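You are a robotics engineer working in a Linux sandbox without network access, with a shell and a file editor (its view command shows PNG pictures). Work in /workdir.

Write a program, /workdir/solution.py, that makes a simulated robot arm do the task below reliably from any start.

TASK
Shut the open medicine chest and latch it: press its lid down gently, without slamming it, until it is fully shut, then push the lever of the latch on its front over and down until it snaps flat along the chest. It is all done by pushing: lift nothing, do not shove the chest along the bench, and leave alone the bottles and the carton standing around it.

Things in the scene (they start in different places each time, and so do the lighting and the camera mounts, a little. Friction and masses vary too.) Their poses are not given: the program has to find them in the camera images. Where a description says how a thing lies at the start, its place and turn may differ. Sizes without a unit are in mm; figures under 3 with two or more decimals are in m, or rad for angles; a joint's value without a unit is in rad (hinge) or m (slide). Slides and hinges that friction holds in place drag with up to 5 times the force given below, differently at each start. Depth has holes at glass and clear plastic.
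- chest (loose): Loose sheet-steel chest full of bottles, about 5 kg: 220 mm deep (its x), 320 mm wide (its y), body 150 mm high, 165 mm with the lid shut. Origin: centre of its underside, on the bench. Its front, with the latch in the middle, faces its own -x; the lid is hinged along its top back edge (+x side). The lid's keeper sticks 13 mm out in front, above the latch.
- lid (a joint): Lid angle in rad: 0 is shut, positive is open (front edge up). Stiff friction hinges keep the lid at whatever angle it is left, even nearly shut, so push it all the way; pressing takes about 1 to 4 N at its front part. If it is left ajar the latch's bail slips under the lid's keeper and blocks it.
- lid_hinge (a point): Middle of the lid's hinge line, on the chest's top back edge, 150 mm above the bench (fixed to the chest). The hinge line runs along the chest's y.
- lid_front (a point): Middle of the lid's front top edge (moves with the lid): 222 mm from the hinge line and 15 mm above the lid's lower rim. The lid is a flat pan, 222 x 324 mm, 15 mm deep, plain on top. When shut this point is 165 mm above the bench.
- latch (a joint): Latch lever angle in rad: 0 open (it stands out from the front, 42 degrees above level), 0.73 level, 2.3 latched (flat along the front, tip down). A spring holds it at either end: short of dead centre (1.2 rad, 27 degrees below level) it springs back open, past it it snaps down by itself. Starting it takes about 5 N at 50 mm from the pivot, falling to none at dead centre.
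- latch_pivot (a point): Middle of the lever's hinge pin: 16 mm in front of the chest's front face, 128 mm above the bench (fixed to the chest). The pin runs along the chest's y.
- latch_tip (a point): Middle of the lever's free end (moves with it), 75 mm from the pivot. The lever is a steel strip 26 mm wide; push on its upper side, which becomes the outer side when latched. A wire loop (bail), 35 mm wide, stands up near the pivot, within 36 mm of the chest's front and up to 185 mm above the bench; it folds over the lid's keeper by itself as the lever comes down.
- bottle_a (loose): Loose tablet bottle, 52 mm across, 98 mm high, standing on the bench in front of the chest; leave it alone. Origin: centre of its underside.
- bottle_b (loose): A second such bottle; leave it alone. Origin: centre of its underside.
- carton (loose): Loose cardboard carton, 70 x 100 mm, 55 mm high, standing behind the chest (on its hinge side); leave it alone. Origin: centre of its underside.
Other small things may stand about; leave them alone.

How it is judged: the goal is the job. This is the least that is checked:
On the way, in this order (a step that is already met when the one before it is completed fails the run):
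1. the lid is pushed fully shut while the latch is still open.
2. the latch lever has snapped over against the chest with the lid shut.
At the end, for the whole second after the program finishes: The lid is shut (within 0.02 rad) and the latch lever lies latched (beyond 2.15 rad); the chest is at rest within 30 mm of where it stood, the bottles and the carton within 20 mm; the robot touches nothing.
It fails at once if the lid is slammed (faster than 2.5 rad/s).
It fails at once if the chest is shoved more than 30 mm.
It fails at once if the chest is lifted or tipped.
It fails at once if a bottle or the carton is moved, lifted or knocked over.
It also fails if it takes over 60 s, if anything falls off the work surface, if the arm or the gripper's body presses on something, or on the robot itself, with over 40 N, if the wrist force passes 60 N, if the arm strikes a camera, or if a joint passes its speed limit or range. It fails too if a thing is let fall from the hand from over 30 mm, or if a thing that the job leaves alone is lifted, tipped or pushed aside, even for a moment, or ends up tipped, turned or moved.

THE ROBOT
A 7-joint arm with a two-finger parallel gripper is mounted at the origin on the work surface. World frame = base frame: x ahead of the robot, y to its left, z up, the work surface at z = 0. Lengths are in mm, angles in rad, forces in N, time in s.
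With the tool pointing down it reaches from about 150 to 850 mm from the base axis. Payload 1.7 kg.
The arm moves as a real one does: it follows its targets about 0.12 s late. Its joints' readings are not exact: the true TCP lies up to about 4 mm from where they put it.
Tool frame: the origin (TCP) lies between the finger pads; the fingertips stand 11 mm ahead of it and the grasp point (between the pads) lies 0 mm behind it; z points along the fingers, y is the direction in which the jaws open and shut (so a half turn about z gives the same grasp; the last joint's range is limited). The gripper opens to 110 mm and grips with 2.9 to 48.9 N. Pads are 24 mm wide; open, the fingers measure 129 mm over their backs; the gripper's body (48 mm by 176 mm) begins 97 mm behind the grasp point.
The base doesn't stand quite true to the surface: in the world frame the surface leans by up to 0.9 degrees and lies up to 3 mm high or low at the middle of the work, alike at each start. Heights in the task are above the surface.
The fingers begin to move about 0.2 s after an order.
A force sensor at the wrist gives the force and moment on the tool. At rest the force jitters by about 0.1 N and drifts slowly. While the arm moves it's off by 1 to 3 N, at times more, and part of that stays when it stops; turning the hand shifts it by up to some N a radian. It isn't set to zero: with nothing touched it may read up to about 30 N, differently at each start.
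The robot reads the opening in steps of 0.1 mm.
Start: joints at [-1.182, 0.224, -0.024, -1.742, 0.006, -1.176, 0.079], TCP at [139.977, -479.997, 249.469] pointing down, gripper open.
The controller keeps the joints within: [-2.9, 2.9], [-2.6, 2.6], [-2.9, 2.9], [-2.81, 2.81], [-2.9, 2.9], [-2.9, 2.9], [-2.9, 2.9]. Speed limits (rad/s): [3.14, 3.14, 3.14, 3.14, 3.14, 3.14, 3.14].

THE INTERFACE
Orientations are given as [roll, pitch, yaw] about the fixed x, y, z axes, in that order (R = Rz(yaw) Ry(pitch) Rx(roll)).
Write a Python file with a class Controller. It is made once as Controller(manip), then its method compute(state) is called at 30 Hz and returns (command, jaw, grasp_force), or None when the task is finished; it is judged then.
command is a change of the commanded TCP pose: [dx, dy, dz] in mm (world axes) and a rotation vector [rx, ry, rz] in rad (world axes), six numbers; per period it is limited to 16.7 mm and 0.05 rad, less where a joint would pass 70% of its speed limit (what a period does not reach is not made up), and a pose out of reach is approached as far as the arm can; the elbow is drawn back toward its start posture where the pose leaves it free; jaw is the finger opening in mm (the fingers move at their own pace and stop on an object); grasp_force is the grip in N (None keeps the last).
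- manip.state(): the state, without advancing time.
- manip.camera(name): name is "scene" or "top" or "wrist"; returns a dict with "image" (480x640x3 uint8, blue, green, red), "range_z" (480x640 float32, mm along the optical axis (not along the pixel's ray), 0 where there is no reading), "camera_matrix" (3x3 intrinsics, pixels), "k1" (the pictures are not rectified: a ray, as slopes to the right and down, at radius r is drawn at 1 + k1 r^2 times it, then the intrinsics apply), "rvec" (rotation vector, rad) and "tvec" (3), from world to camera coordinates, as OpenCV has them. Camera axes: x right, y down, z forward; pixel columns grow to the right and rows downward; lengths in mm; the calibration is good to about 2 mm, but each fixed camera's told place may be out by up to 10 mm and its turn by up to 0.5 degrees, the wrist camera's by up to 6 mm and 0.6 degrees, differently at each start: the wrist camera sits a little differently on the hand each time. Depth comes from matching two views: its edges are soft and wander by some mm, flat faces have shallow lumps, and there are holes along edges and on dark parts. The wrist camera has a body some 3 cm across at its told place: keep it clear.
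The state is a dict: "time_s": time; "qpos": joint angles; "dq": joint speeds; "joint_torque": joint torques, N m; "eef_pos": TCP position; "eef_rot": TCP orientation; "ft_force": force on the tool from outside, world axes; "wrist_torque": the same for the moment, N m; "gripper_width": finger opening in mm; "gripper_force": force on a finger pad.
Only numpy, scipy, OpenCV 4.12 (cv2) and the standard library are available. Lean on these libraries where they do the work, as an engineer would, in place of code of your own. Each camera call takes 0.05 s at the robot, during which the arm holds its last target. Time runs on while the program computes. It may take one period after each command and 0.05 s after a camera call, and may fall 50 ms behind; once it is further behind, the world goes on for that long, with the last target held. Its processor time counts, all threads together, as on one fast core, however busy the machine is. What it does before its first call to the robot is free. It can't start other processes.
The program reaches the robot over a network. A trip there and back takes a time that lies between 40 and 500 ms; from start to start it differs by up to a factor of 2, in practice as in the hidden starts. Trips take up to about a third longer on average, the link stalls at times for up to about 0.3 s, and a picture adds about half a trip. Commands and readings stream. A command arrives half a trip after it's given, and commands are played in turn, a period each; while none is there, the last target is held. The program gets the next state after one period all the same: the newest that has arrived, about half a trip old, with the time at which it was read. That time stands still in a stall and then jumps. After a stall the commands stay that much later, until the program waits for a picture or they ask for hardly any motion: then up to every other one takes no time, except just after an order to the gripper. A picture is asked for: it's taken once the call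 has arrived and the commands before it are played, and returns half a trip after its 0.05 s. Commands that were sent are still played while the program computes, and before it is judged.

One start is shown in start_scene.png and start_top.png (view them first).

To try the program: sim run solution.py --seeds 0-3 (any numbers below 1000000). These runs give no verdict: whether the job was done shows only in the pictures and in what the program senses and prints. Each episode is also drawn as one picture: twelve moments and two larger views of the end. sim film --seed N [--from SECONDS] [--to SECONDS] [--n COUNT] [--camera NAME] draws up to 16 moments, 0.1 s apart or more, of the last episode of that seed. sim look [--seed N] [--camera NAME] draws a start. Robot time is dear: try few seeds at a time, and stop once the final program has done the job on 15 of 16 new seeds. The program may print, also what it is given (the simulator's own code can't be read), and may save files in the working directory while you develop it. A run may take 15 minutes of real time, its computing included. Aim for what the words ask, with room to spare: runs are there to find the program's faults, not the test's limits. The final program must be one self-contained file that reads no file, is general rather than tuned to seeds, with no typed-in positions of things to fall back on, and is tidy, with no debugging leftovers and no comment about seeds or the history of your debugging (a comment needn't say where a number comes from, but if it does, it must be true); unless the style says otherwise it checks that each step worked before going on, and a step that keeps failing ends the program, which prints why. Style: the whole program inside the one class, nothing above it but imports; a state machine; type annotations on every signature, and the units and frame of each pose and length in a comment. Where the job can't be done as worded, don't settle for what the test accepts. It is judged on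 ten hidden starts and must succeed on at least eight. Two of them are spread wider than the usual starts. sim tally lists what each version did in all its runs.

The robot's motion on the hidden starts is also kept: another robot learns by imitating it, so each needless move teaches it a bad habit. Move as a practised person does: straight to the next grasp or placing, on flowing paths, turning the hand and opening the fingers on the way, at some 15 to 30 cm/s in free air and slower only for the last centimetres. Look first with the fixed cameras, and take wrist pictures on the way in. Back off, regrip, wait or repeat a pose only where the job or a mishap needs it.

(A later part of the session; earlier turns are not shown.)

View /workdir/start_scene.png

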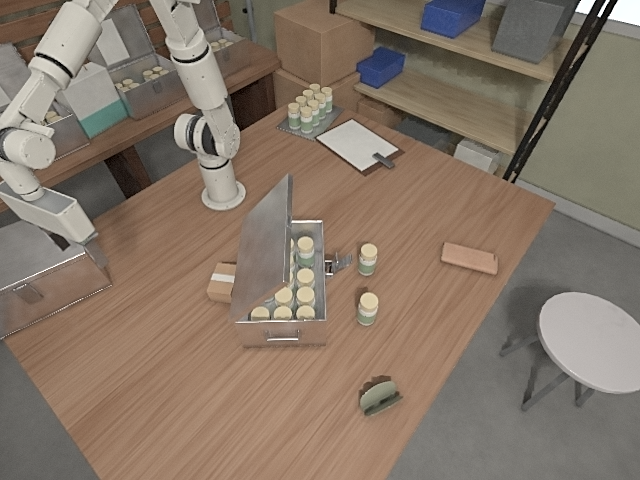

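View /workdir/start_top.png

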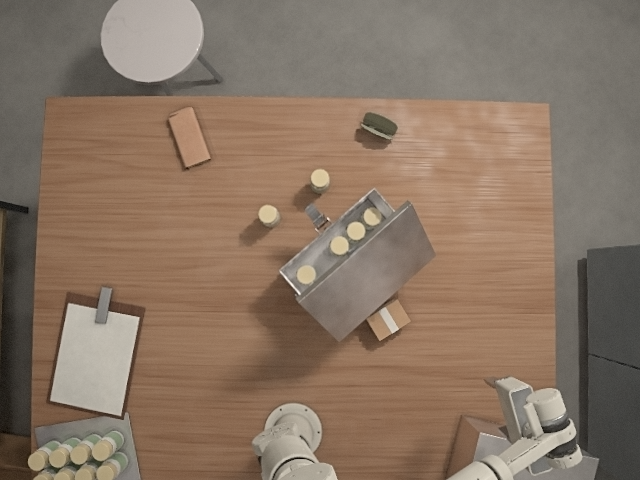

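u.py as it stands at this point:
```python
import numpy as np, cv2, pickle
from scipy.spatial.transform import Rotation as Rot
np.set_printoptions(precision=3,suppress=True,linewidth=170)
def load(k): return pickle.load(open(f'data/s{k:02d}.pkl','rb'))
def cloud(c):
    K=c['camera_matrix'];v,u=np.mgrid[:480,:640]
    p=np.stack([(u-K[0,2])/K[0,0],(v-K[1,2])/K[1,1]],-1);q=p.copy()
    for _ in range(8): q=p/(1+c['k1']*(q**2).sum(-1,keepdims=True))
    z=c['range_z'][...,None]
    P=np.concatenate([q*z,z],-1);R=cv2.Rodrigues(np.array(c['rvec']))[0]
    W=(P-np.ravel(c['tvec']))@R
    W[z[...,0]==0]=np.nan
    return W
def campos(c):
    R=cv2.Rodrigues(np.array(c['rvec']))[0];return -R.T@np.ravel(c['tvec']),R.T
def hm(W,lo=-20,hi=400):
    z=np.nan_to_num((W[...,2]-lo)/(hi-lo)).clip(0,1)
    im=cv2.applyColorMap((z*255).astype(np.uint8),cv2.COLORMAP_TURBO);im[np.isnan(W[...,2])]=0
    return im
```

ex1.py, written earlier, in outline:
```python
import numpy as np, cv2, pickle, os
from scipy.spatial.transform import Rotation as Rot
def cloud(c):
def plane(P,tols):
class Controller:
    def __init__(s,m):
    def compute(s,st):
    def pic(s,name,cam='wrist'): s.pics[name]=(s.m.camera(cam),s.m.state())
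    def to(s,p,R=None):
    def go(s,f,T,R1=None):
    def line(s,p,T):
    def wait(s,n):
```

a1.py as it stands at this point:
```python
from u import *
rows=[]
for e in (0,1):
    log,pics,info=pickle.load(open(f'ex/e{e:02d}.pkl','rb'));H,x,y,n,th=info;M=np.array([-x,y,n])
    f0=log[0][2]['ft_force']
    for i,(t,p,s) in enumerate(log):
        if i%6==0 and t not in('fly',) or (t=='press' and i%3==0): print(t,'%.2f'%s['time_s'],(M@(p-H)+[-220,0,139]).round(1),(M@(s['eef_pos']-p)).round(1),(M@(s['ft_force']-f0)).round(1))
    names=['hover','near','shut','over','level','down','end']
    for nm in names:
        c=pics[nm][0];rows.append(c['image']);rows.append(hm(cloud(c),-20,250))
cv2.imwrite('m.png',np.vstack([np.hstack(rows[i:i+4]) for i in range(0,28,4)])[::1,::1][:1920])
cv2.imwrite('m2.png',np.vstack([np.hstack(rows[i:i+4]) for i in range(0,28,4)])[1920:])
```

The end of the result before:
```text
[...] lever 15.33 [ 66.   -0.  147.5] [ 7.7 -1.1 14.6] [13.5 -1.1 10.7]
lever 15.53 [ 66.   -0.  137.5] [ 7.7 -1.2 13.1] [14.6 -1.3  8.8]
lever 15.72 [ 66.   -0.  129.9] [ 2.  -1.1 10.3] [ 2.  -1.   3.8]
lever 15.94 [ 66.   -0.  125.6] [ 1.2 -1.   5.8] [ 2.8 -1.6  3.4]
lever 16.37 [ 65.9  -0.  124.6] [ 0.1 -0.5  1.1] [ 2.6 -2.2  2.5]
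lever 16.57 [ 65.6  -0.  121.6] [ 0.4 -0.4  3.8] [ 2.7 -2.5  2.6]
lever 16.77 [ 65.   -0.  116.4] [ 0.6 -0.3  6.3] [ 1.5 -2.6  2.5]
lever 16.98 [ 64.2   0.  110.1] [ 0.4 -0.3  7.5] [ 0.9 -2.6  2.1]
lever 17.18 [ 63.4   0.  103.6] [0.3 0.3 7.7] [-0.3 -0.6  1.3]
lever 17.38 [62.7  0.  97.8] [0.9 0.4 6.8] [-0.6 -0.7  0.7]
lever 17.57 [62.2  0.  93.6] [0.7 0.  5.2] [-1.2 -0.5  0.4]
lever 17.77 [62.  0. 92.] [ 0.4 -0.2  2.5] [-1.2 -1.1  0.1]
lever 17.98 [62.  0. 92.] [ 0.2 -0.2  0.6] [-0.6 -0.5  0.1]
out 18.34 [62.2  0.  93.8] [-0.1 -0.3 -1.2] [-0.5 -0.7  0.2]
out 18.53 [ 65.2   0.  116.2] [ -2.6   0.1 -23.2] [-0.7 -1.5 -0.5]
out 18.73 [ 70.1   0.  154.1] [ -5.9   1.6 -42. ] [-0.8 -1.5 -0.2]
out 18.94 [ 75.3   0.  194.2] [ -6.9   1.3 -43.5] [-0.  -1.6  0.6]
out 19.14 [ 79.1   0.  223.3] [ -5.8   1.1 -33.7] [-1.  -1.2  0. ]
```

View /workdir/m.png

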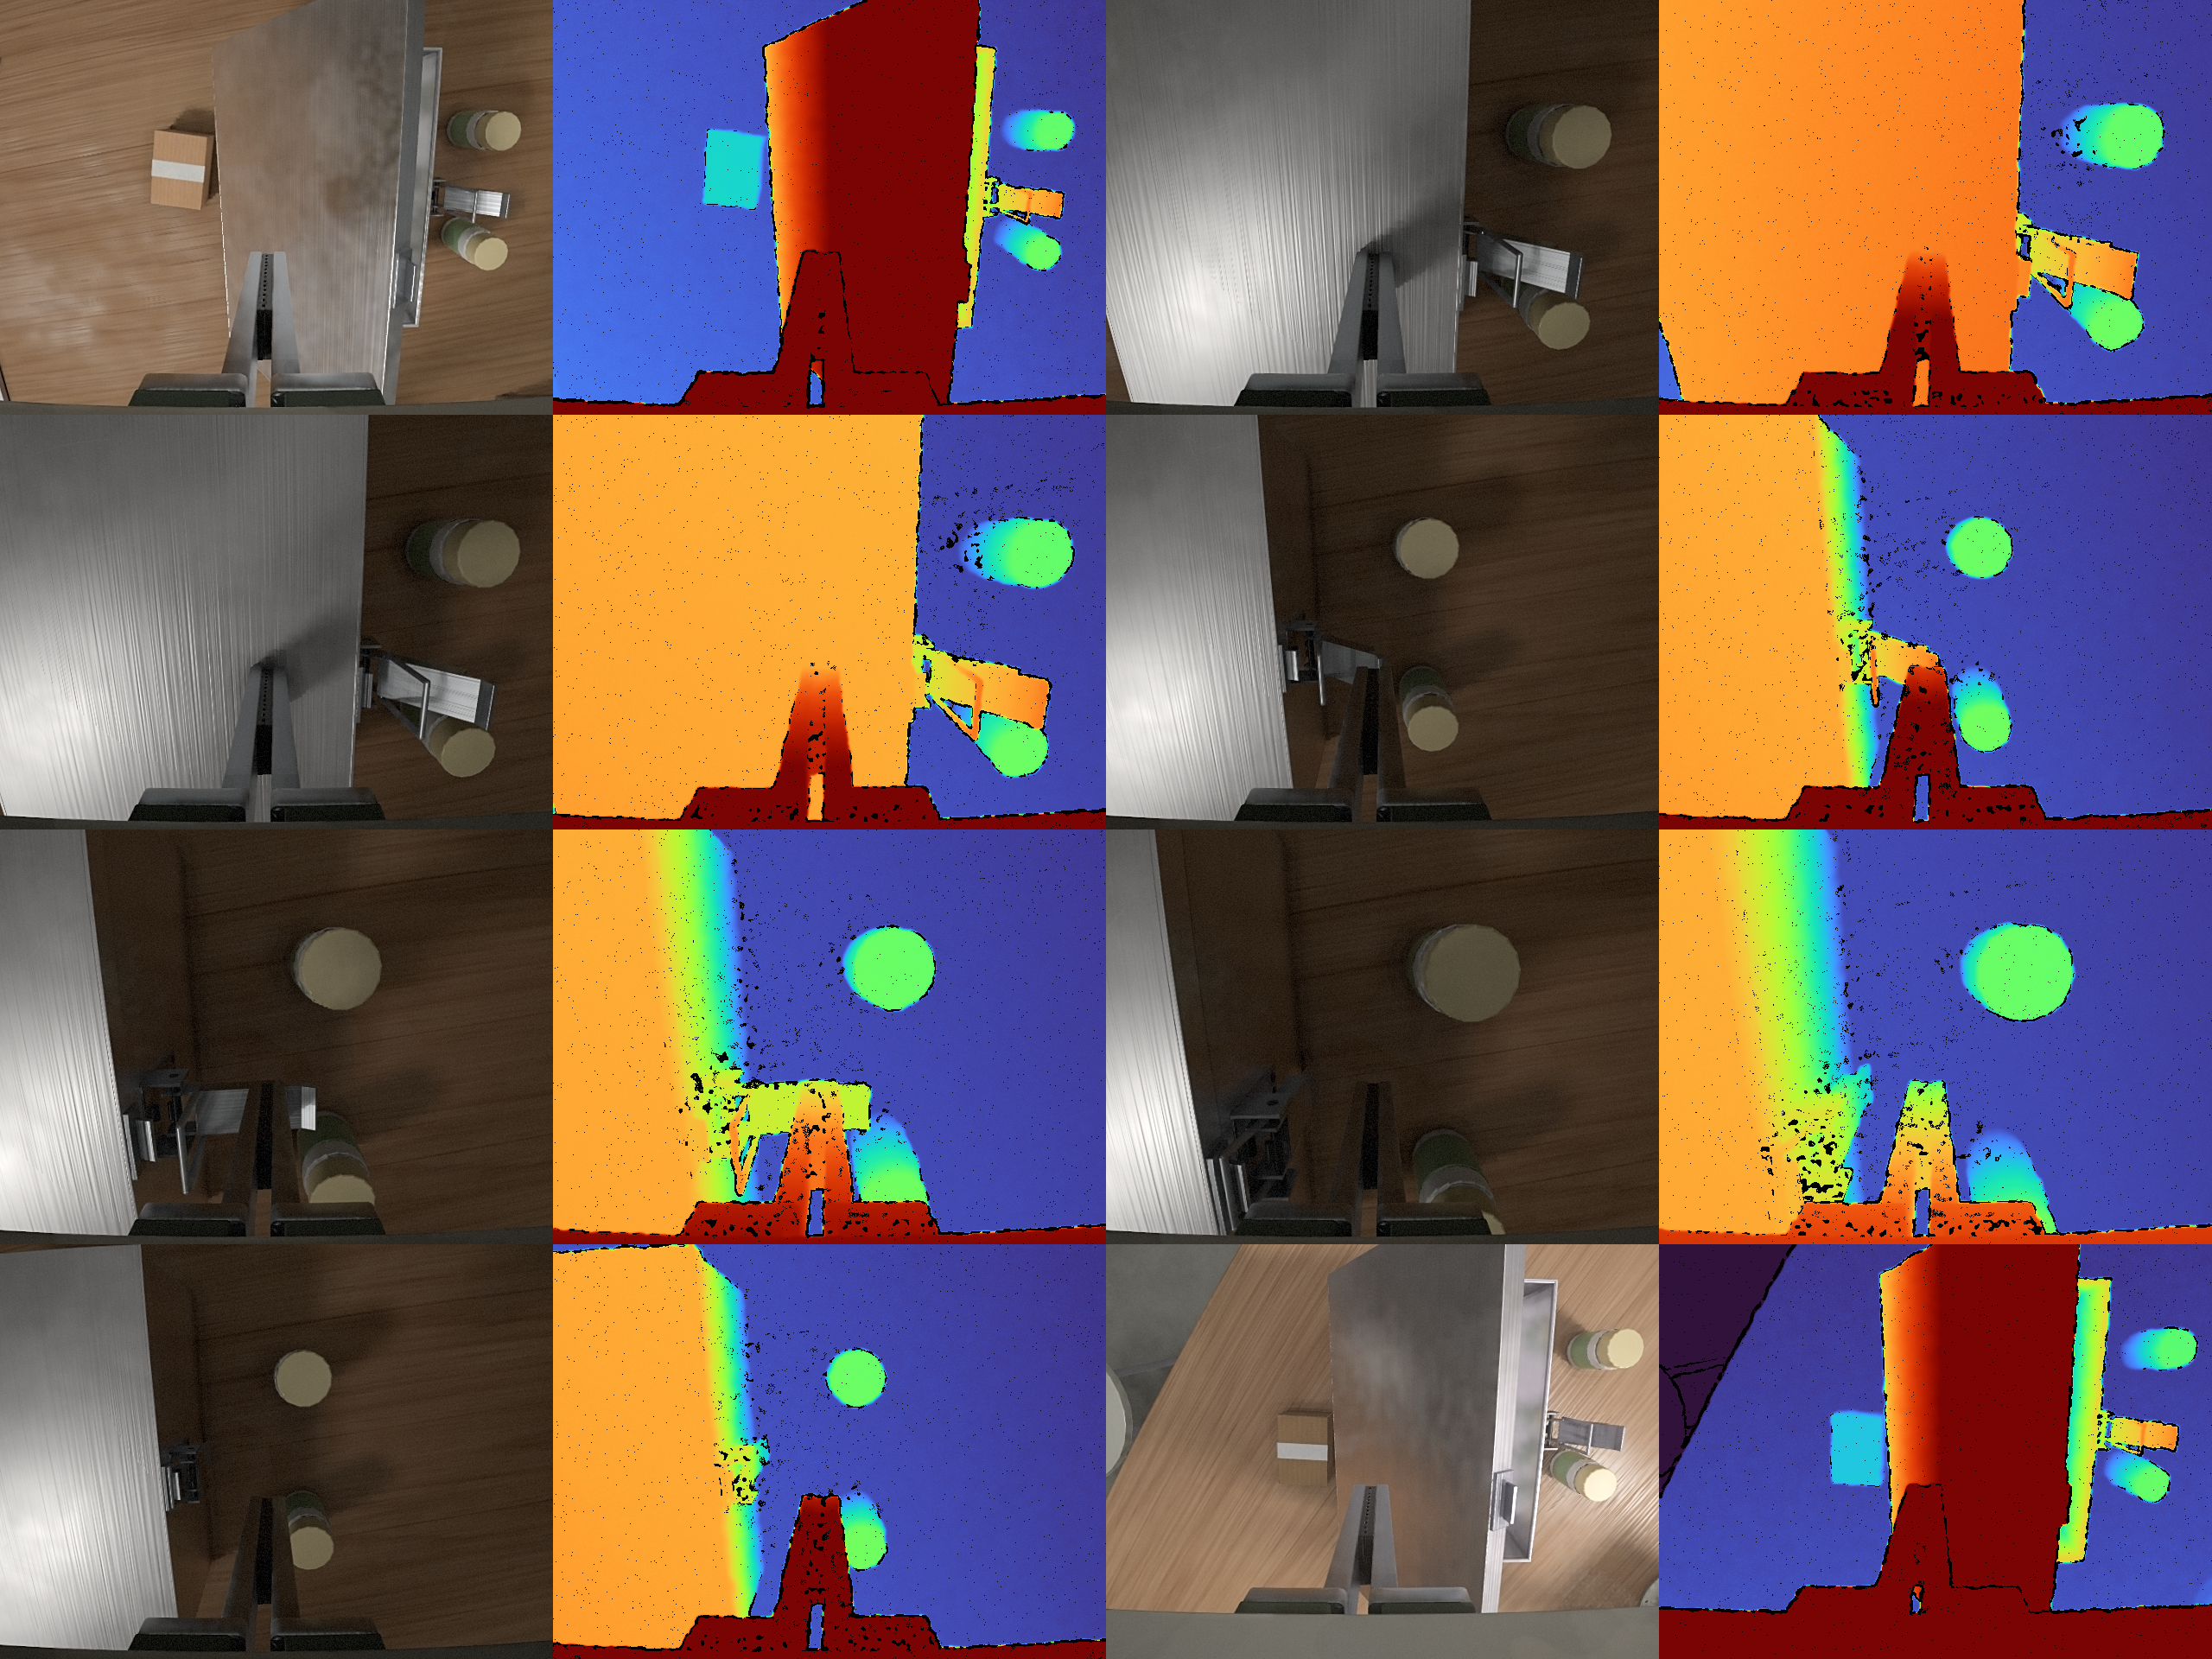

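```bash
cd /workdir; cat > a2.py <<'E'
from u import *
from ex1 import plane
ims=[]
for e in (0,1):
    log,pics,info=pickle.load(open(f'ex/e{e:02d}.pkl','rb'));H,x,y,n,th=info;M=np.array([-x,y,n])
    for nm in ['hover','near','shut','up','over','end']:
        c,s=pics[nm];R=Rot.from_euler('xyz',s['eef_rot']).as_matrix();p,Rc=campos(c)
        W=cloud(c).reshape(-1,3);W=W[np.isfinite(W[:,0])];Q=(W-H)@M.T+[-220,0,150]
        tcp=p-R@[78.993,7.374,-167.515]
        T=(W-tcp)@R
        out=[]
        for z0 in(-5,-20,-35,-50):
            f=T[(abs(T[:,2]-z0)<4)&(abs(T[:,0])<30)&(abs(T[:,1])<30)]
            out.append((np.median(f[:,0]).round(1),*np.percentile(f[:,1],[3,97]).round(1)))
        print(e,nm,tcp-s['eef_pos'],np.array(out).ravel())
        if nm in('near','shut','up','end'):
            c0,n0,_=plane(Q[(abs(Q[:,2])<20)&(Q[:,0]>30)&(Q[:,0]<250)][::3],(8,4,2))
            c1,n1,_=plane(Q[(abs(Q[:,2]-172)<22)&(Q[:,0]<-15)&(Q[:,0]>-200)&(abs(Q[:,1])<140)][::3],(6,3,2))
            t=M@(tcp-H)+[-220,0,139]
            pl=np.array([t[0]+9,t[1],0]);pl[2]=c1[2]-n1[:2]@(pl[:2]-c1[:2])/n1[2]
            print('   table',c0,n0,'lid',n1,'ang',np.arcsin(n1[0]-n0[0]),'h',(pl-c0)@n0,'lid z',pl[2],'tip',t,'pred shut',t[2]-((pl-c0)@n0-165))
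        if nm in('shut','end'):
            im=np.full((800,1400,3),255,np.uint8)
            q=Q[abs(Q[:,1])<20]
            for a,b in zip((q[:,0]+60)*4,(220-q[:,2])*4):
                if 0<=a<700 and 0<=b<800: im[int(b),int(a)]=0
            q=Q[(Q[:,2]>60)&(Q[:,2]<195)]
            for a,b,z in zip((q[:,0]+20)*4,(100-q[:,1])*4,q[:,2]):
                if 0<=a<700 and 0<=b<800: im[int(b),int(a)+700]=(255,0,0) if z<105 else (0,160,0) if z<150 else (0,0,255)
            for u in range(-60,115,20): cv2.putText(im,str(u),((u+60)*4,795),0,.4,(0,0,200));cv2.line(im,((u+60)*4,0),((u+60)*4,780),(220,220,220))
            for z in range(40,220,20): cv2.putText(im,str(z),(0,(220-z)*4),0,.4,(0,0,200));cv2.line(im,(30,(220-z)*4),(700,(220-z)*4),(220,220,220))
            if nm=='shut' or e==0: ims.append(im)
cv2.imwrite('m.png',np.vstack(ims))
E
python3 a2.py
```

View /workdir/m.png

```text
0 hover [-0.119 -0.359  1.313] [ 8.  -8.  10.6  8.1 -7.6 11.8  8.1 -8.  11.1  4.9 -7.4 11.3]
0 near [-0.027 -0.078  0.584] [  7.7 -13.6  14.    8.  -10.8  12.6   8.1  -9.5  11.7   6.6  -7.7  11.3]
   table [151.742  -7.311   0.425] [ 0.011 -0.009  1.   ] lid [-0.083 -0.008  0.997] ang -0.09438132080191705 h 181.21460415194082 lid z 183.81734509243603 tip [-45.237   0.154 181.187] pred shut 164.97231966572235
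0 shut [ 0.011 -0.    -0.01 ] [  7.8 -14.1  15.    8.   -9.2  12.1   8.   -8.5  11.9   5.9  -7.3  11.7]
   table [146.475 -11.232   0.369] [ 0.011 -0.009  1.   ] lid [ 0.011 -0.009  1.   ] ang -0.00023170303551826502 h 164.35629643445205 lid z 166.8116768094329 tip [-45.424  -0.209 164.042] pred shut 164.68570637783242
0 up [ 0.039  0.142 -1.457] [ 8.1 -8.  10.8  8.1 -8.6 12.1  8.1 -8.4 11.3  6.4 -7.6 11.3]
   table [148.606  -3.377   0.512] [ 0.011 -0.009  1.   ] lid [ 0.01  -0.009  1.   ] ang -0.00047973498294580336 h 164.3888991806916 lid z 166.9749763492998 tip [-45.741  -0.213 201.708] pred shut 202.31954332238408
0 over [-0.692 -0.788  0.072] [ 8.  -8.3 10.6  8.4 -9.6 12.   8.1 -7.6 11.2  4.4 -7.1 10.8]
0 end [ 0.031  0.477 -3.594] [ 8.  -7.6 10.4  7.9 -8.5 10.9  8.1 -8.2 11.7  5.4 -7.4 11. ]
   table [149.013 -23.038   1.811] [ 0.012 -0.008  1.   ] lid [ 0.012 -0.008  1.   ] ang 5.220725984049723e-05 h 164.46596876468675 lid z 167.20110431918957 tip [ 80.037  -0.356 226.711] pred shut 227.24525839701445
1 hover [-0.11  -0.086  1.29 ] [ 11.8  -9.4   8.5  11.9 -10.1  10.8  12.   -9.6   9.4  12.3 -10.2   9.8]
1 near [0.056 0.033 0.564] [ 11.6 -12.4  12.2  11.9 -13.7  12.1  11.8 -11.3   9.9  12.2 -10.6  10. ]
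   table [143.365 -22.099  -1.06 ] [-0.002 -0.01   1.   ] lid [-0.072 -0.009  0.997] ang -0.07022291153596137 h 178.1518607217441 lid z 176.922171593032 tip [-45.663  -0.166 181.189] pred shut 168.03754699562472
1 shut [ 0.019 -0.002 -0.004] [ 11.5 -13.5  12.7  11.7 -11.2  12.2  11.9 -10.2  10.6  12.1 -10.1  10.6]
   table [138.92  -24.308  -1.09 ] [-0.002 -0.01   1.   ] lid [-0.002 -0.01   1.   ] ang 2.338597525864815e-05 h 164.9971780618119 lid z 163.75642910662825 tip [-45.643  -0.407 167.893] pred shut 167.89621942834466
1 up [ 0.027  0.145 -1.399] [ 11.7 -12.1   9.1  11.8 -10.3   9.7  11.9 -10.   10.1  12.1 -10.1  10.2]
   table [143.89  -17.732  -1.06 ] [-0.002 -0.01   1.   ] lid [-0.002 -0.01   1.   ] ang -6.29649463295939e-05 h 164.99733897641556 lid z 163.75502636137475 tip [-45.941  -0.179 206.734] pred shut 206.7363862365034
1 over [-0.012  0.045 -0.012] [ 11.7  -9.5   8.6  11.8  -9.4   9.3  11.9  -9.7  10.6  12.2 -10.5   9.9]
1 end [ 0.553  0.843 -4.175] [ 11.5  -9.    9.4  11.9 -10.2   9.3  11.8 -11.1   9.5  12.1 -10.   10.4]
   table [150.066 -31.052  -1.782] [-0.    -0.011  1.   ] lid [-0.001 -0.011  1.   ] ang -0.0001818737453643579 h 164.98133099117806 lid z 163.51699780360062 tip [ 77.807   0.577 225.63 ] pred shut 225.64873379874325
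```

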